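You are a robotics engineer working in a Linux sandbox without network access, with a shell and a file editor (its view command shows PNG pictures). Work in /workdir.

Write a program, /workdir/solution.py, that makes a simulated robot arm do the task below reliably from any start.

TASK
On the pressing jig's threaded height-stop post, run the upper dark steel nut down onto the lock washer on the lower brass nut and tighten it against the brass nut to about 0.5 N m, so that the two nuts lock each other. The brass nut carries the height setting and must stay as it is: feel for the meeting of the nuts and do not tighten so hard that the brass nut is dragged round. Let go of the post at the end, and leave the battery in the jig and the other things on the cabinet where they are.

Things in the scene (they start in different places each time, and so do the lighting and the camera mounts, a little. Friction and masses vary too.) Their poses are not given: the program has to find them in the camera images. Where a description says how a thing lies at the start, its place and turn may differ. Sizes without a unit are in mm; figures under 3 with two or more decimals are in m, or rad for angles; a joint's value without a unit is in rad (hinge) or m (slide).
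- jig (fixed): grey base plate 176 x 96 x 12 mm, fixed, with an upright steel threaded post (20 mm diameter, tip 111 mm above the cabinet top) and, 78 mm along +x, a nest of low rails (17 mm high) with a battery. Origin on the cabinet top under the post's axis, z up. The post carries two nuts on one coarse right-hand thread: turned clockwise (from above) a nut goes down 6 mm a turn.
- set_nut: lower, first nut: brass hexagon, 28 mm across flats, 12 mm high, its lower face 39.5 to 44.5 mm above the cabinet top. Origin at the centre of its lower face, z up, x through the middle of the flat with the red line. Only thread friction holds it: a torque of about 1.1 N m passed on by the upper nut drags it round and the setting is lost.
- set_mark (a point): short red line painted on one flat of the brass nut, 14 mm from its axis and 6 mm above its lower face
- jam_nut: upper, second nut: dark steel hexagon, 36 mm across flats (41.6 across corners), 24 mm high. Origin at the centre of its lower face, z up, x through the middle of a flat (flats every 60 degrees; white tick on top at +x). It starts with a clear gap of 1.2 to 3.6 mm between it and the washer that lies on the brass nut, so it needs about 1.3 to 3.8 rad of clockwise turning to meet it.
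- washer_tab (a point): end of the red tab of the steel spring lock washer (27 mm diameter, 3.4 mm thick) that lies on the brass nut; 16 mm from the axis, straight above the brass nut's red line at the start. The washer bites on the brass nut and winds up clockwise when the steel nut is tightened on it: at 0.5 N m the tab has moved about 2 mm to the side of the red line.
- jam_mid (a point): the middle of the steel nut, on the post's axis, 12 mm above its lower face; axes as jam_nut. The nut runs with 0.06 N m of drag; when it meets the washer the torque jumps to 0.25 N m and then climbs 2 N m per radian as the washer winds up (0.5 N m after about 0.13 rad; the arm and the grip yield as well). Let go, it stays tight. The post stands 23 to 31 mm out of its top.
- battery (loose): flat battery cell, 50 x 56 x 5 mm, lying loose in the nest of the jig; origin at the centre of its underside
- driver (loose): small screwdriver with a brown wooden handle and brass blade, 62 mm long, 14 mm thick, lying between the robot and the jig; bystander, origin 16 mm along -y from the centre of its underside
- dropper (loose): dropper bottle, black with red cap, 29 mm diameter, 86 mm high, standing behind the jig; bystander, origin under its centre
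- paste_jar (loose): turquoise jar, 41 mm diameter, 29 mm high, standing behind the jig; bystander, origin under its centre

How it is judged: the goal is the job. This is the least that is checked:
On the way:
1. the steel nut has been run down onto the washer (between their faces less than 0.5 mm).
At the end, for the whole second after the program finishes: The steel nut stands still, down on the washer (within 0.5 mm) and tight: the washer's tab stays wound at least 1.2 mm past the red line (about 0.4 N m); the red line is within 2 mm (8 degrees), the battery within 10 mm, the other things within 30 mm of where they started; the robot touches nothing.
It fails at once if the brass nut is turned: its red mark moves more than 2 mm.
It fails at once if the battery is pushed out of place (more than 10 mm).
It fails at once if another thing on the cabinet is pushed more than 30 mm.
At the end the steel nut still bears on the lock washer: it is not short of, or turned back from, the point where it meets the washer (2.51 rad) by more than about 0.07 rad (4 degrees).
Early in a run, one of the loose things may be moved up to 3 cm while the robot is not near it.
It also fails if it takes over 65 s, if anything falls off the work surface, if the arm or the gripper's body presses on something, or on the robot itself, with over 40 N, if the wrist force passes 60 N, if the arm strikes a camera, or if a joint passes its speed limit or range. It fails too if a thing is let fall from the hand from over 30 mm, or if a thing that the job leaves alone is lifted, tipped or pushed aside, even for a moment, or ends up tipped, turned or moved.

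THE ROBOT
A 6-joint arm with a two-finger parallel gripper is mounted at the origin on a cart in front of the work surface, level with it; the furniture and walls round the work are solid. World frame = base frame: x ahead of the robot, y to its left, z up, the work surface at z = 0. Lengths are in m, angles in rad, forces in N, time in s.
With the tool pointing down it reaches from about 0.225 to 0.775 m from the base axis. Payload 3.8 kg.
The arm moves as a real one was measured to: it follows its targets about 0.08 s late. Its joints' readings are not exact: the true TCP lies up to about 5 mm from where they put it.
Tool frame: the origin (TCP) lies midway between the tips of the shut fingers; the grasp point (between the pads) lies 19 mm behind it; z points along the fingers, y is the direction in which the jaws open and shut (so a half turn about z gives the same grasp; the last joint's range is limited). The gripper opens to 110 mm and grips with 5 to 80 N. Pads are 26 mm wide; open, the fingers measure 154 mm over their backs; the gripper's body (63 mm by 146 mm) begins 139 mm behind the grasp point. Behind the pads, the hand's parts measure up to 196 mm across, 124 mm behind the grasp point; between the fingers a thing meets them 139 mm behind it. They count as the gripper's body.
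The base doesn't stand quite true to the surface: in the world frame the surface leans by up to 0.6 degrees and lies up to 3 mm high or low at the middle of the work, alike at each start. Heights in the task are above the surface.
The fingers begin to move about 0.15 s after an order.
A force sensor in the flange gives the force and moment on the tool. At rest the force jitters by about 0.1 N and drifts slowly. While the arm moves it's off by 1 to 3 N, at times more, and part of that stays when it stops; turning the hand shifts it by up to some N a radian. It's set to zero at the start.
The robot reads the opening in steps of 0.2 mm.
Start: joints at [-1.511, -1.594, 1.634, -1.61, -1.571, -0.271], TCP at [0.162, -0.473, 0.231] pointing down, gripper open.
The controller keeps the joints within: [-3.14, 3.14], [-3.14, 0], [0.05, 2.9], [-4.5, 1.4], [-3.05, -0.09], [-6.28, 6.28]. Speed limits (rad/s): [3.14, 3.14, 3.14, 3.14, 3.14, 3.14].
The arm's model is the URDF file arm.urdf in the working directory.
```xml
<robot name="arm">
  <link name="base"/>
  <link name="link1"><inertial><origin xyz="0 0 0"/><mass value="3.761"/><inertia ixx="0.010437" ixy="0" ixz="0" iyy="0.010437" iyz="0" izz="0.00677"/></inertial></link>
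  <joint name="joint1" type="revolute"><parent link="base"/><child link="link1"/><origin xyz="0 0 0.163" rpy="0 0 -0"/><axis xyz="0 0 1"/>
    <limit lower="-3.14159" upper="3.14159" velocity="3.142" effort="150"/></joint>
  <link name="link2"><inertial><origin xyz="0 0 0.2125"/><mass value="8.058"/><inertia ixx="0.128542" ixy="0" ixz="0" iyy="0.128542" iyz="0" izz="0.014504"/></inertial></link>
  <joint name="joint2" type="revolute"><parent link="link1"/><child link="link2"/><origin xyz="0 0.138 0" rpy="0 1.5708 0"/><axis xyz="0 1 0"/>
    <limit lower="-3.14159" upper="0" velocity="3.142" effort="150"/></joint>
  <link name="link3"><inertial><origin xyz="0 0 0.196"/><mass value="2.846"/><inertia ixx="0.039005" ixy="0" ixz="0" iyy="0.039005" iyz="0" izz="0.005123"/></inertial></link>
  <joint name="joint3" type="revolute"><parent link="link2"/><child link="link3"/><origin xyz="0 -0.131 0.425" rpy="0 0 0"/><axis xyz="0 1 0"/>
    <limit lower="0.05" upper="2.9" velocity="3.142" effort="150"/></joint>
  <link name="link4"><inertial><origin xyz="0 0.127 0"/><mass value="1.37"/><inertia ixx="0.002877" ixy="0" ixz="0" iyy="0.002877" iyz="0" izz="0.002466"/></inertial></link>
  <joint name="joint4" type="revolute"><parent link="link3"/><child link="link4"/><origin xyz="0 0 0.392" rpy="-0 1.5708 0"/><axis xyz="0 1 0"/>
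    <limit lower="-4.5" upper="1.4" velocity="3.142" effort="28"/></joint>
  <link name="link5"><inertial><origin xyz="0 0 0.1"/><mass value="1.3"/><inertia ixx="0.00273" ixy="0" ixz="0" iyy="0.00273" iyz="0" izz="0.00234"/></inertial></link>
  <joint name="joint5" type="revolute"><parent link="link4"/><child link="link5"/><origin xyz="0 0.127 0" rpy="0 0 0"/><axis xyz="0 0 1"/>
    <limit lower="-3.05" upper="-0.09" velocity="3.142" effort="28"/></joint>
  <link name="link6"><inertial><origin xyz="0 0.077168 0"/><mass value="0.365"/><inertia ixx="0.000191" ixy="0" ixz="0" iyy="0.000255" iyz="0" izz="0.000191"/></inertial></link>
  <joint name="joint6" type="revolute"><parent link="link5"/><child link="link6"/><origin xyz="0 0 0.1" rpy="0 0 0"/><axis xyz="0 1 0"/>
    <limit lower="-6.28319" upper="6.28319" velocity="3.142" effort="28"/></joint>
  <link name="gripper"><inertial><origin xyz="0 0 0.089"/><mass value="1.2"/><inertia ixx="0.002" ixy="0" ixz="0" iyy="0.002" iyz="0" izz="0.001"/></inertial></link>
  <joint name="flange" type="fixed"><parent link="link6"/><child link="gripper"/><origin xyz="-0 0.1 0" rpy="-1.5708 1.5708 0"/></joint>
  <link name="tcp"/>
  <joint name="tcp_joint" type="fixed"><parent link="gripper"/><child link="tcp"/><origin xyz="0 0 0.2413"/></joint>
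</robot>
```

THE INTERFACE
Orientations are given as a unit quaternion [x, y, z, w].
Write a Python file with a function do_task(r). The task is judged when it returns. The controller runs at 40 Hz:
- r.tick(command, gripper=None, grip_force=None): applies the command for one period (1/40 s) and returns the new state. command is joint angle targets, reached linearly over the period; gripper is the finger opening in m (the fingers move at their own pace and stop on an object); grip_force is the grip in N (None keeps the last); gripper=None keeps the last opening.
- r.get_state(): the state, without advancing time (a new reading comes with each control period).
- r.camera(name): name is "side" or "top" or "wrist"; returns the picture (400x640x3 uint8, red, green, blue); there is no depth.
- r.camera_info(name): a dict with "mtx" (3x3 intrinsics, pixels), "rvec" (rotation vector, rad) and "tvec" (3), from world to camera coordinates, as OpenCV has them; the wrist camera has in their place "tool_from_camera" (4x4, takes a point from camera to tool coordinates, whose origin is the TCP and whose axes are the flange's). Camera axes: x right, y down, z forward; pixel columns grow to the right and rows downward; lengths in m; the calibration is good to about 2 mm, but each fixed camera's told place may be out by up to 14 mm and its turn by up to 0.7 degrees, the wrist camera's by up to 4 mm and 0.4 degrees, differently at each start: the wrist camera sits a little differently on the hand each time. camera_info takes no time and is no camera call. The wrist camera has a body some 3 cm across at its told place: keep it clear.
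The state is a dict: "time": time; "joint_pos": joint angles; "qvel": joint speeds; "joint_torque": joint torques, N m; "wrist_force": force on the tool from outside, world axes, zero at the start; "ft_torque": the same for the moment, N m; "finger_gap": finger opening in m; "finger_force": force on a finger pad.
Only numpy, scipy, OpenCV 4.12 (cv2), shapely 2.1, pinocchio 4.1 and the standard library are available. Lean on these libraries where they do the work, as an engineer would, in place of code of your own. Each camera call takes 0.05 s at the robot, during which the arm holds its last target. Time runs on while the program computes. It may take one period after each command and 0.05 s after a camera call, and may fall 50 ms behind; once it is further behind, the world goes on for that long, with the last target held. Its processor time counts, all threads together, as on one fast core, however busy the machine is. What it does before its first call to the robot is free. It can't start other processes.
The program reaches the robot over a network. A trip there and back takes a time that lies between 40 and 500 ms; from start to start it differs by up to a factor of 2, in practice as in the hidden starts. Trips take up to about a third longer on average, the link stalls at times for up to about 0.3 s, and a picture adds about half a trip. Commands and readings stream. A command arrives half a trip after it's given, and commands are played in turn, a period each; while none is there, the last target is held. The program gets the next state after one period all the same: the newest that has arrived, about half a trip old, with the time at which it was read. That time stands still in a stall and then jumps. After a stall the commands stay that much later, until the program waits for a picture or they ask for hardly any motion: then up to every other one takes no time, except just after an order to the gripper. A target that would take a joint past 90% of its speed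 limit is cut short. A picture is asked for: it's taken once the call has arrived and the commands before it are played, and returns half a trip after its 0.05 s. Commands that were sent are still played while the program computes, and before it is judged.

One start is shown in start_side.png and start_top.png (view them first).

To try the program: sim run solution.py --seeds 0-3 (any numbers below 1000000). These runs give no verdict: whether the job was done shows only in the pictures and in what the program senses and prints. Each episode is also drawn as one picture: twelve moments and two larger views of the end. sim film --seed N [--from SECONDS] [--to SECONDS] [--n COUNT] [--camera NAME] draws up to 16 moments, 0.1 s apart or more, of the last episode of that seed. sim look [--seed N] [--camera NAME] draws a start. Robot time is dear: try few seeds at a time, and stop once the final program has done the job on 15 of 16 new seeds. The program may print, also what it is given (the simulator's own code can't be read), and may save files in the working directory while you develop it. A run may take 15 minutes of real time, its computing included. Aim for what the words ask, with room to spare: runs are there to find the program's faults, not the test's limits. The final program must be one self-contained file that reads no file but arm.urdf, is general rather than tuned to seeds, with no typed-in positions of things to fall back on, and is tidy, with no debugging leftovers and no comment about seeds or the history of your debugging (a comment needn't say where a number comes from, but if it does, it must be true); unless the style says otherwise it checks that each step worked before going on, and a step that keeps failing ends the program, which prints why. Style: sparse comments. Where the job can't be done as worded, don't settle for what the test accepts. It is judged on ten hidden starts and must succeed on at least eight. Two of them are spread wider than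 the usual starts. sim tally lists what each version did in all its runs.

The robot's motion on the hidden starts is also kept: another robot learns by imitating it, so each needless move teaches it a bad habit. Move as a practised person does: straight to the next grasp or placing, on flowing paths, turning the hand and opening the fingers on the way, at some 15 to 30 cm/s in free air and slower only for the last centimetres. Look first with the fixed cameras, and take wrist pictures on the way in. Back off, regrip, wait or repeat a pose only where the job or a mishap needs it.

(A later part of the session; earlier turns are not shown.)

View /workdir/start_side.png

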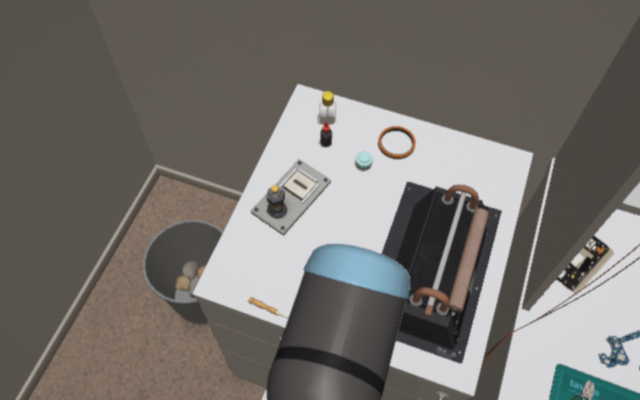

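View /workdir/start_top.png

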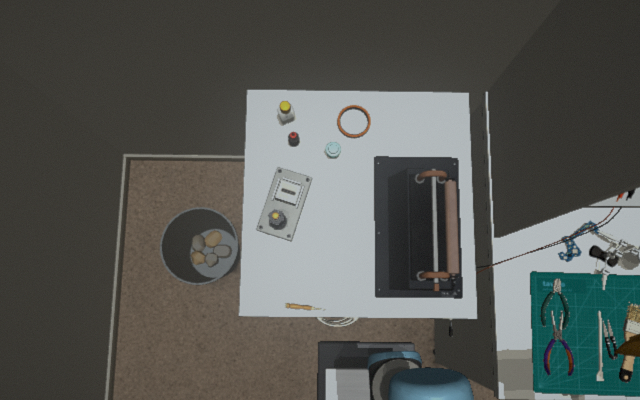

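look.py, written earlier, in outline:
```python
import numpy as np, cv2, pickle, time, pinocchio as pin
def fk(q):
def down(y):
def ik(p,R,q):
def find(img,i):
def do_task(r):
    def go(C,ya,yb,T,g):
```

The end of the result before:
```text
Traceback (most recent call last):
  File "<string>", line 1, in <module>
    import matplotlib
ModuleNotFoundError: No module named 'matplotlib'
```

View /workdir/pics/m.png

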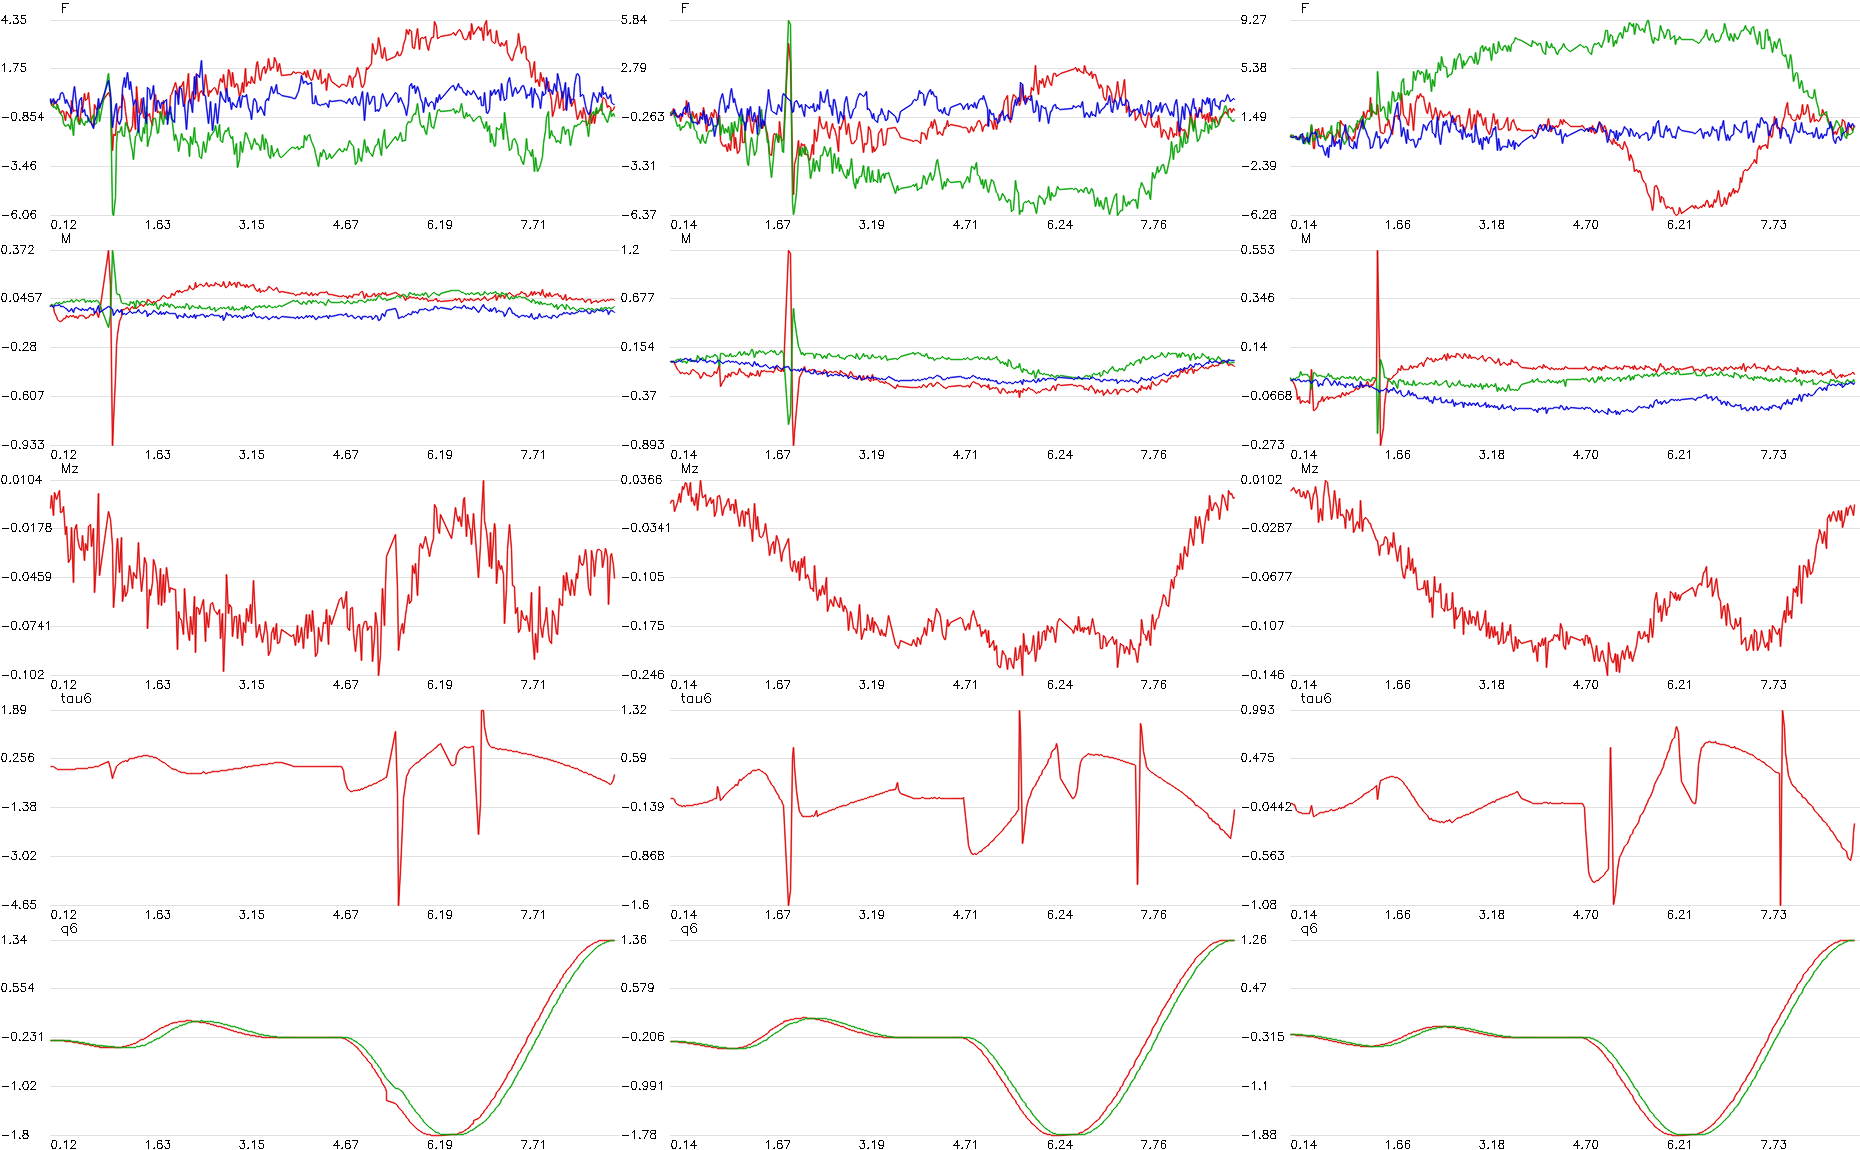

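```bash
cd /workdir; cat > cal.py <<'E'
import cv2,numpy as np,pickle,glob
from look import fk
from scipy.optimize import least_squares
np.set_printoptions(precision=4,suppress=True,linewidth=150)
D=[pickle.load(open(f,'rb')) for f in sorted(glob.glob('data/l*'))]
o=[]
for d in D:
    S=[l[1] for l in d['log']];t=np.array([s['time'] for s in S]);v=np.array([s['qvel'][5] for s in S]);tau=np.array([s['joint_torque'][5] for s in S])
    t,i=np.unique(t,return_index=True);v=v[i];tau=tau[i];a=np.gradient(v,t);k=(t>4.6)
    A=np.c_[a,v,np.tanh(v/.02)][k];f=least_squares(lambda x:A@x-tau[k],[0,0,0],loss='cauchy',f_scale=.02);print(f.x,np.median(abs(f.fun)))
    im,i,s,q=d['w'][1];T=fk(s['joint_pos'])@i['tool_from_camera'];p=d['p']
    xs=np.arange(.17,-.07,-.0004)+p[0];ys=np.arange(.11,-.11,-.0004)+p[1]
    P=np.stack(np.broadcast_arrays(xs[:,None],ys[None],.012),-1)
    u=((P-T[:3,3])@T[:3,:3])@i['mtx'].T;u=(u[...,:2]/u[...,2:]).astype('f4')
    a=cv2.remap(im[:,:,::-1],u,None,cv2.INTER_CUBIC)
    f=im[...,2]-.6*im[...,0]
    b=cv2.cvtColor(cv2.resize(np.clip(f[190:300,230:410]*2+128,0,255).astype('uint8'),(550,336)),cv2.COLOR_GRAY2BGR)
    o.append(np.vstack([a,b]))
cv2.imwrite('pics/m.png',np.hstack(o))
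E
python3 cal.py
```

View /workdir/pics/m.png

```text
[ 0.2221  0.1821 -0.0077] 0.004563613817882506
[ 0.2217  0.1783 -0.0002] 0.00688865765603075
[ 0.2217  0.1799 -0.0025] 0.006593944676754143
```

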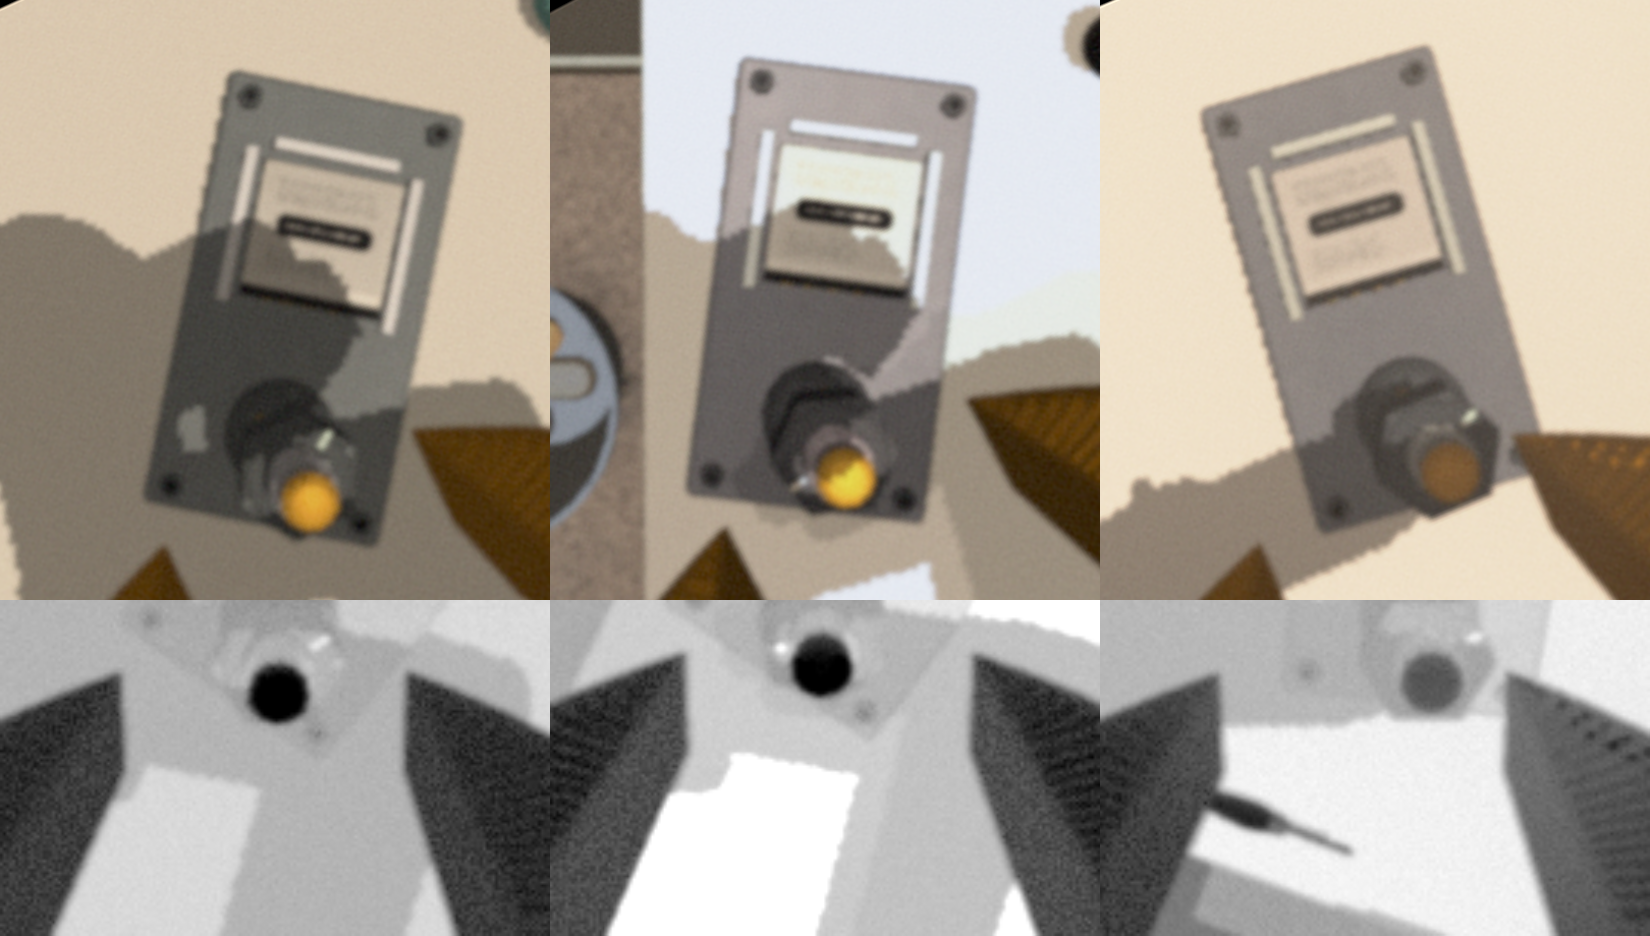

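```bash
cd /workdir; cat > head.py <<'E'
"""Run the steel jam nut down onto the lock washer and tighten it to 0.5 N m."""
import cv2
import numpy as np
import pinocchio as pin
from scipy.ndimage import map_coordinates, maximum_filter
from scipy.optimize import least_squares

cv2.setNumThreads(1)
DT = 1 / 40

# Jig, in its own frame.
PLATE_X, PLATE_Y, PLATE_Z = (-0.036, 0.140), 0.048, 0.012
CAP_Z, CAP_RADIUS = 0.108, 0.008
NUT_FLATS, NUT_HEIGHT, NUT_TOP = 0.036, 0.024, (0.080, 0.088)

# Fingertip outline, in the tool frame.
TIP_X, TIP_Y, TIP_TAPER = 0.0125, 0.0, 0.3


class Failure(Exception):
    pass


def rot_z(angle):
    return pin.rpy.rotate("z", float(angle))


def circle(count):
    a = np.arange(count) * 2 * np.pi / count
    return np.c_[np.cos(a), np.sin(a)]


def sample(image, px):
    return map_coordinates(image, [px[..., 1], px[..., 0]], order=1, mode="nearest")


def log_grey(rgb):
    grey = cv2.cvtColor(rgb, cv2.COLOR_RGB2GRAY).astype(np.float32)
    return np.log(cv2.GaussianBlur(grey, (0, 0), 0.6) + 10)


def coolness(rgb):
    """Negative on the orange post cap and fingers, positive on grey and white, lit or shaded."""
    rgb = rgb.astype(np.float32)
    return cv2.GaussianBlur(rgb[..., 2] - 0.6 * rgb[..., 0], (0, 0), 0.7)


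class Camera:
    def __init__(self, mtx, pose):
        self.mtx, self.rot, self.pos = mtx, pose[:3, :3], pose[:3, 3]

    def project(self, points):
        u = (points - self.pos) @ self.rot @ self.mtx.T
        return u[..., :2] / u[..., 2:]

    def at_height(self, px, z):
        ray = self.rot @ np.linalg.solve(self.mtx, [*px, 1.0])
        return self.pos + ray * (z - self.pos[2]) / ray[2]

    def pixels(self, length, point):
        return self.mtx[0, 0] * length / ((point - self.pos) @ self.rot[:, 2])


def cap_candidates(rgb, radius, count=8):
    """Pixels of round orange spots of the given radius, best first."""
    cool = coolness(rgb)
    core = cv2.GaussianBlur(cool, (0, 0), 0.35 * radius)
    ring = np.round(circle(12) * (1.3 * radius + 1.5)).astype(int)
    around = np.min([np.roll(cool, shift, (0, 1)) for shift in ring], axis=0)
    score = around - core
    rows, cols = np.nonzero((score == maximum_filter(score, 7)) & (score > 8) & (core < 10))
    order = np.argsort(-score[rows, cols])[:count]
    return np.c_[cols, rows][order].astype(float)


def plate_outline(grow=0.0):
    """Points along the plate's top edge and their outward normals."""
    points, normals = [], []
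    for side, x in zip((-1, 1), PLATE_X):
        for along in np.linspace(PLATE_X[0] + 0.007, PLATE_X[1] - 0.007, 28):
            points.append([along, side * PLATE_Y, PLATE_Z])
            normals.append([0, side, 0])
        for along in np.linspace(0.007 - PLATE_Y, PLATE_Y - 0.007, 16):
            points.append([x, along, PLATE_Z])
            normals.append([side, 0, 0])
    return np.array(points) + grow * np.array(normals)


def find_jig(rgb, cam, radius):
    """The jig's origin and yaw: the orange spot that has the dark plate under it."""
    grey = log_grey(rgb)
    yaws = np.radians(np.arange(-180, 180, 1.5))
    turns = np.array([rot_z(a).T for a in yaws])
    inner, outer = plate_outline(-0.004) @ turns, plate_outline(0.005) @ turns
    best = (0.0, None, None)
    for px in cap_candidates(rgb, radius):
        origin = cam.at_height(px, CAP_Z) - [0, 0, CAP_Z]
        step = sample(grey, cam.project(origin + outer)) - sample(grey, cam.project(origin + inner))
        score = np.clip(step / 0.25, 0, 1).mean(axis=1)
        if score.max() > best[0]:
            top = score > score.max() - 0.03
            best = (score.max(), origin, np.angle(np.exp(1j * yaws[top]).sum()))
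    return best


def find_edges(image, inner, outer, reach):
    """Strongest rise within reach of each inner pixel, along the line to the outer one."""
    normal = (outer - inner) / np.linalg.norm(outer - inner, axis=1, keepdims=True)
    steps = np.arange(-reach - 1, reach + 1.01, 0.25)
    profile = sample(image, inner[:, None] + steps[:, None] * normal[:, None])
    slope = profile[:, 6:] - profile[:, :-6]
    peak = slope.argmax(axis=1)
    near = np.abs(np.arange(slope.shape[1]) - peak[:, None]) <= 6
    weight = np.clip(slope - 0.5 * slope.max(axis=1, keepdims=True), 1e-9, None) * near
    offset = weight @ steps[3:-3] / weight.sum(axis=1)
    return inner + offset[:, None] * normal, normal


def fit_outline(image, outline, sigma, reaches):
    """Fit outline(x, grow) -> pixels to the image's edges; returns x and the share that fits."""
    x = np.zeros(len(sigma))
    for reach in reaches:
        edges, normal = find_edges(image, outline(x, 0.0), outline(x, 0.001), reach)

        def misfit(v):
            return ((outline(v, 0.0) - edges) * normal).sum(axis=1)

        x = least_squares(lambda v: np.r_[misfit(v), 0.3 * v / sigma], x, x_scale=sigma,
                          loss="cauchy", f_scale=reach / 6, max_nfev=12, ftol=1e-4).x
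    return x, np.mean(np.abs(misfit(x)) < 0.8)


def finger_outline(gap, grow):
    """Outline of both fingertips as the wrist camera sees them: tip, pad and back edges."""
    half, u = gap / 2 + TIP_Y, np.linspace(0, 1, 12)
    z = -0.003 - 0.027 * u
    tip = np.c_[(TIP_X - 0.003) * (2 * u - 1), 0 * u + half - grow, 0 * u]
    pad = np.c_[0 * u + TIP_X, 0 * u + half - grow, z]
    back = np.c_[0 * u - TIP_X - grow, half - TIP_TAPER * z, z]
    one = np.r_[tip, pad, back]
    return np.r_[one, one * [1, -1, 1]]
E
cat > cal.py <<'E'
import pickle,glob,time
from head import *
import head
from look import fk
np.set_printoptions(precision=4,suppress=True,linewidth=150)
D=[pickle.load(open(f,'rb')) for f in sorted(glob.glob('data/l*'))]
def topcam(i):
    T=np.eye(4);T[:3,:3]=cv2.Rodrigues(i['rvec'])[0];T[:3,3]=i['tvec'];return Camera(i['mtx'],np.linalg.inv(T))
for k in range(8,20):
    t=time.time();print(k-8,find_jig(cv2.imread(f'pics/look_{k}.png')[:,:,::-1].copy(),topcam(D[0]['top_i']),3.5),time.time()-t)
o=[]
for d in D:
    print(find_jig(d['top'],topcam(d['top_i']),3.5))
    row=[]
    for im,i,s,q in d['w']:
        cam=Camera(i['mtx'],fk(s['joint_pos'])@i['tool_from_camera'])
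        print('   ',find_jig(im,cam,cam.pixels(CAP_RADIUS,d['p'])))
    im,i,s,q=d['w'][0]
    c=Camera(i['mtx'],i['tool_from_camera'])
    x,f=fit_outline(coolness(im),lambda x,g:c.project(finger_outline(s['finger_gap'],g)-x),np.full(3,.003),(10,4,2));print(x,f)
    b=cv2.resize(im[180:300,220:420,::-1],None,fx=6,fy=6,interpolation=cv2.INTER_CUBIC)
    for p in c.project(finger_outline(s['finger_gap'],0)-x): cv2.circle(b,tuple(((p-[220,180]+.5)*6).astype(int)),2,(0,255,0),-1)
    o.append(b)
cv2.imwrite('pics/m.png',np.vstack(o))
E
python3 cal.py
```

View /workdir/pics/m.png

```text
0 (np.float32(0.8597921), array([0.5764, 0.1788, 0.    ]), np.float64(-0.34033920413889424)) 0.1245579719543457
1 (np.float32(1.0), array([0.4155, 0.1477, 0.    ]), np.float64(0.2617993877991494)) 0.09236645698547363
2 (np.float32(0.9302462), array([0.5377, 0.1968, 0.    ]), np.float64(-0.2879793265790644)) 0.08332014083862305
3 (np.float32(1.0), array([0.4866, 0.1958, 0.    ]), np.float64(0.026179938779914945)) 0.10275721549987793
4 (np.float32(0.73042583), array([0.4752, 0.2177, 0.    ]), np.float64(-0.24870941840919195)) 0.08765363693237305
5 (np.float32(0.8211076), array([0.5726, 0.2952, 0.    ]), np.float64(-0.17016960206944712)) 0.08123016357421875
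6 (np.float32(0.8265202), array([0.4867, 0.1213, 0.    ]), np.float64(-0.11780972450961724)) 0.08958196640014648
7 (np.float32(0.80512315), array([0.5816, 0.266 , 0.    ]), np.float64(-0.14398966328953217)) 0.08005475997924805
8 (np.float32(0.78526217), array([0.4118, 0.2573, 0.    ]), np.float64(0.18325957145940458)) 0.07867622375488281
9 (np.float32(0.77751696), array([ 0.505,  0.241, -0.   ]), np.float64(0.10471975511965977)) 0.07728004455566406
10 (np.float32(0.9906588), array([0.5319, 0.2452, 0.    ]), np.float64(-0.20943951023931956)) 0.08266758918762207
11 (np.float32(0.7113826), array([0.4838, 0.2606, 0.    ]), np.float64(-0.3796091123087667)) 0.07802176475524902
(np.float32(0.99083996), array([0.5319, 0.2452, 0.    ]), np.float64(-0.20943951023931956))
    (np.float32(0.9459097), array([ 0.5282,  0.2424, -0.    ]), np.float64(-0.18325957145940458))
    (np.float32(0.93968564), array([ 0.5293,  0.2426, -0.    ]), np.float64(-0.18325957145940458))
    (np.float32(0.8322529), array([ 0.5332,  0.2368, -0.    ]), np.float64(-0.18325957145940458))
    (np.float32(0.98212266), array([ 0.5345,  0.2451, -0.    ]), np.float64(-0.19634954084936204))
[-0.0002 -0.0017 -0.0032] 0.5555555555555556
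(np.float32(0.9571092), array([0.5784, 0.3066, 0.    ]), np.float64(-0.13089969389957468))
    (np.float32(0.9856961), array([ 0.5817,  0.3096, -0.    ]), np.float64(-0.10471975511965977))
    (np.float32(0.95454544), array([ 0.5823,  0.3094, -0.    ]), np.float64(-0.10471975511965977))
    (np.float32(0.8561176), array([ 0.5808,  0.314 , -0.    ]), np.float64(-0.11780972450961724))
    (np.float32(0.95890373), array([ 0.5795,  0.3082, -0.    ]), np.float64(-0.13089969389957468))
[ 0.0047  0.0017 -0.0025] 0.5833333333333334
(np.float32(1.0), array([0.3973, 0.1718, 0.    ]), np.float64(0.2748893571891069))
    (np.float32(0.98720515), array([ 0.4052,  0.1548, -0.    ]), np.float64(0.2879793265790644))
    (np.float32(0.9551199), array([ 0.4039,  0.1553, -0.    ]), np.float64(0.2879793265790644))
    (np.float32(0.84297013), array([ 0.4075,  0.1493, -0.    ]), np.float64(0.3141592653589793))
    (np.float32(0.96788496), array([ 0.409 ,  0.1573, -0.    ]), np.float64(0.2879793265790644))
[-0.0002 -0.0027 -0.0012] 0.5
```

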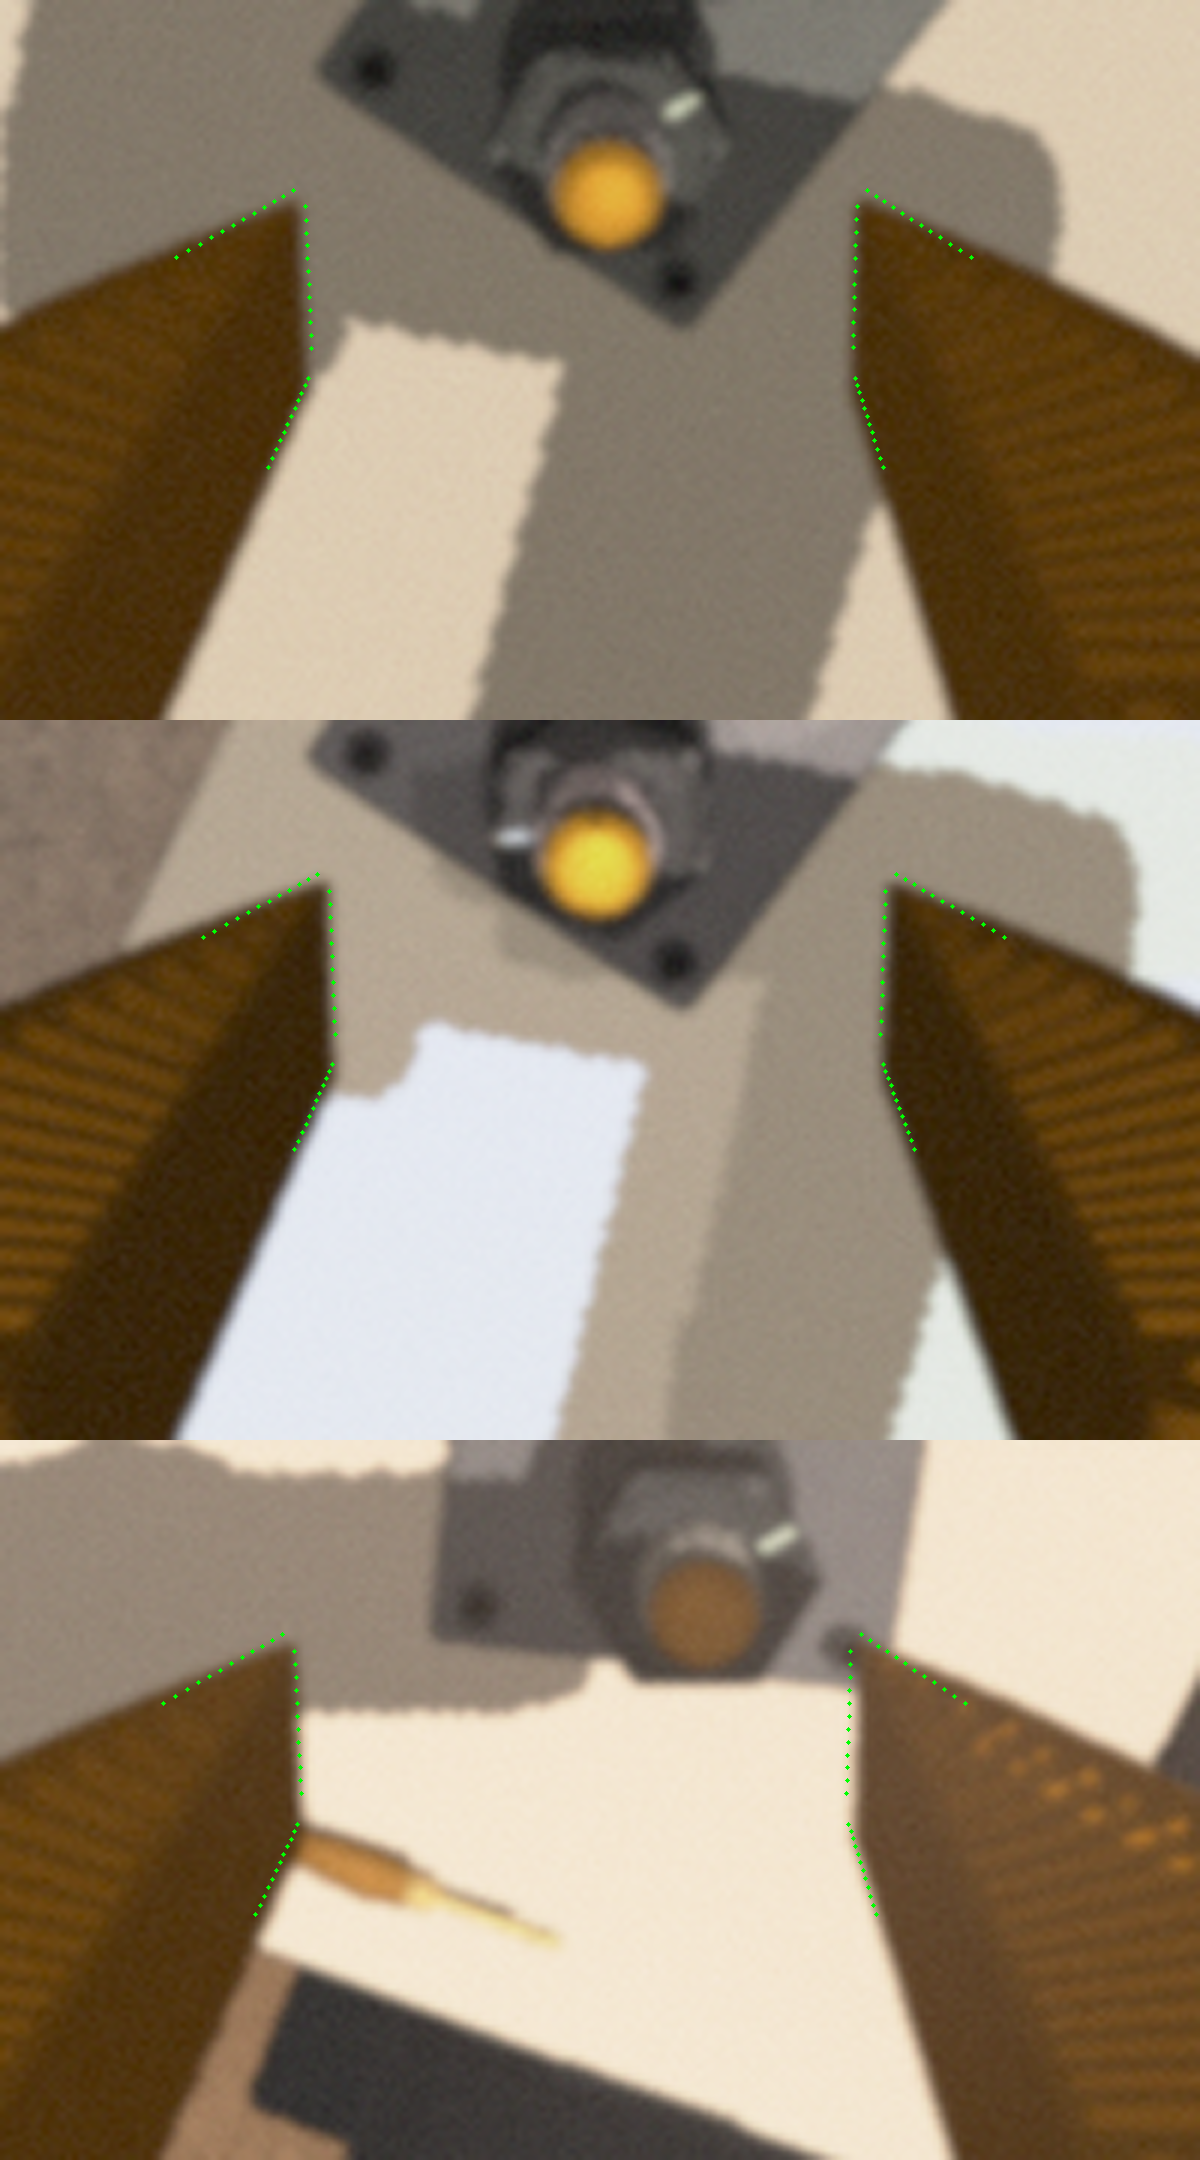

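```bash
cd /workdir; cat > ba.py <<'E'
import pickle,glob,time
from head import *
import head as H
from look import fk
np.set_printoptions(precision=2,suppress=True,linewidth=170)
D=[pickle.load(open(f,'rb')) for f in sorted(glob.glob('data/l*'))]
g0=np.array([-.036,.140,.048,.108,.008,.0125,.0125,0,.35])
gs=np.array([.003,.003,1e-5,.003,.002,.002,.002,.001,.1])
V=[];x0=[g0];sg=[gs]
for d in D:
    im,i,s,q=d['w'][0];cam=Camera(i['mtx'],fk(s['joint_pos'])@i['tool_from_camera']);_,o,y=find_jig(im,cam,9)
    x0.append(np.r_[np.zeros(6),o,0,0,y]);sg.append(np.r_[[.003]*3,[.005]*3,.01,.01,.005,.01,.01,.1])
x0=np.concatenate(x0);sg=np.concatenate(sg)
def outl(x,n,k,grow):
    g=x[:9];c=x[9+12*n:21+12*n];im,i,s,q=D[n]['w'][k]
    T=i['tool_from_camera'].copy();T[:3,:3]=pin.exp3(c[3:6])@T[:3,:3];T[:3,3]=pin.exp3(c[3:6])@T[:3,3]+c[:3]
    H.PLATE_X=g[0],g[0]+.176;R=pin.exp3(np.r_[c[9:11],0])@rot_z(c[11])
    cam=Camera(i['mtx'],fk(s['joint_pos'])@T)
    a=cam.project(c[6:9]+plate_outline(grow)@R.T)
    cp=c[6:9]+R[:,2]*g[3];b=cam.project(cp)+circle(32)*cam.pixels(g[4]+grow,cp)
    half,u=s['finger_gap']/2+g[7],np.linspace(0,1,12);z=-.004-.04*u
    one=np.r_[np.c_[.009*(2*u-1),0*u+half-grow,0*u],np.c_[0*u+g[5],0*u+half-grow,z],np.c_[0*u-g[5]-grow,half-g[8]*z,z]]
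    return a,np.r_[b,Camera(i['mtx'],T).project(np.r_[one,one*[1,-1,1]])]
x=x0.copy()
for reach in (10,6,3,2,2):
    E={}
    for n,d in enumerate(D):
        for k in range(4):
            im=d['w'][k][0];A,B=outl(x,n,k,0),outl(x,n,k,.001)
            e1=find_edges(cv2.GaussianBlur(cv2.cvtColor(im,cv2.COLOR_RGB2GRAY).astype('f4'),(0,0),.6),A[0],B[0],reach);e2=find_edges(coolness(im),A[1],B[1],reach)
            E[n,k]=np.r_[e1[0],e2[0]],np.r_[e1[1],e2[1]]
    def res(x): return np.concatenate([((np.vstack(outl(x,n,k,0))-e)*nn).sum(1) for (n,k),(e,nn) in E.items()]+[.3*(x-x0)/sg])
    f=least_squares(res,x,x_scale=sg,loss='cauchy',f_scale=reach/6,max_nfev=25);x=f.x
print(x[:9]*1e3);print(x[9:].reshape(-1,12)*1e3)
r=f.fun[:-len(x)].reshape(12,-1)
for a,b in((0,88),(88,120),(120,192)):print(np.median(abs(r[:,a:b]),axis=1))
print(np.median(r[:,120:],axis=0).reshape(6,12));print(np.median(r[:,:88],axis=0).reshape(2,44))
pickle.dump(x,open('ba.pkl','wb'))
E
python3 ba.py
```

```text
[ -37.99  140.     48.    108.83    8.04   10.67   12.5    -0.02 1424.66]
[[  -2.29   -2.06    0.15    1.6     0.87    1.07  532.17  243.01    0.92    8.36    3.52 -202.54]
 [   3.05    1.74    1.76   -1.51    0.47   -6.43  579.01  311.3     0.66    8.37    3.64 -117.97]
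 [  -1.66   -2.17    1.65   -0.54   -1.25  -20.4   407.58  155.1     1.57    9.26    6.03  298.63]]
[0.09 0.1  0.18 0.11 0.11 0.08 0.15 0.13 0.14 0.13 0.34 0.1 ]
[0.19 0.1  0.16 0.16 0.22 0.28 0.19 0.29 0.16 0.16 0.24 0.09]
[0.53 0.52 0.7  0.61 0.84 0.88 0.83 0.84 0.48 0.48 0.43 0.62]
[[ 0.19  0.19  0.26  0.2   0.13  0.17  0.09  0.11  0.17  0.15  0.12  0.1 ]
 [-0.83 -1.15 -1.17 -1.18 -1.34 -1.24 -1.12 -1.24 -1.3  -1.38 -1.33 -1.38]
 [-0.85  0.16  2.06  2.73  2.73  0.32  0.19  1.32  1.25  1.08  1.76 -0.27]
 [ 0.27  0.31  0.33  0.31  0.29  0.32  0.25  0.18  0.18  0.27  0.3   0.28]
 [-0.29 -0.59 -0.48 -0.54 -0.55 -0.67 -0.67 -0.65 -0.67 -0.57 -0.68 -0.68]
 [-1.37 -0.35  1.29  2.23  2.56  0.58 -0.55 -1.19  0.2   0.36 -0.15  0.38]]
[[ 0.07 -0.02 -0.02  0.01 -0.03 -0.01 -0.06 -0.09 -0.04 -0.26 -0.13 -0.07 -0.09 -0.11 -0.12 -0.11 -0.09 -0.09 -0.1  -0.11 -0.12 -0.05 -0.12 -0.1  -0.13 -0.17 -0.14
  -0.13  0.11  0.15  0.06  0.02 -0.   -0.04 -0.02  0.09  0.06  0.1   0.07  0.07  0.06  0.08  0.11  0.15]
 [ 0.01 -0.02 -0.09 -0.07 -0.12 -0.17 -0.05 -0.09 -0.05 -0.07 -0.01 -0.19 -0.03  0.01  0.02  0.02 -0.16 -0.16 -0.31 -0.3  -0.19 -0.45 -0.28 -0.47 -0.42 -0.11 -0.41
  -0.14  0.19  0.18  0.09  0.06  0.06  0.09  0.03  0.08  0.01  0.04  0.01  0.09  0.06  0.01  0.15  0.13]]
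```

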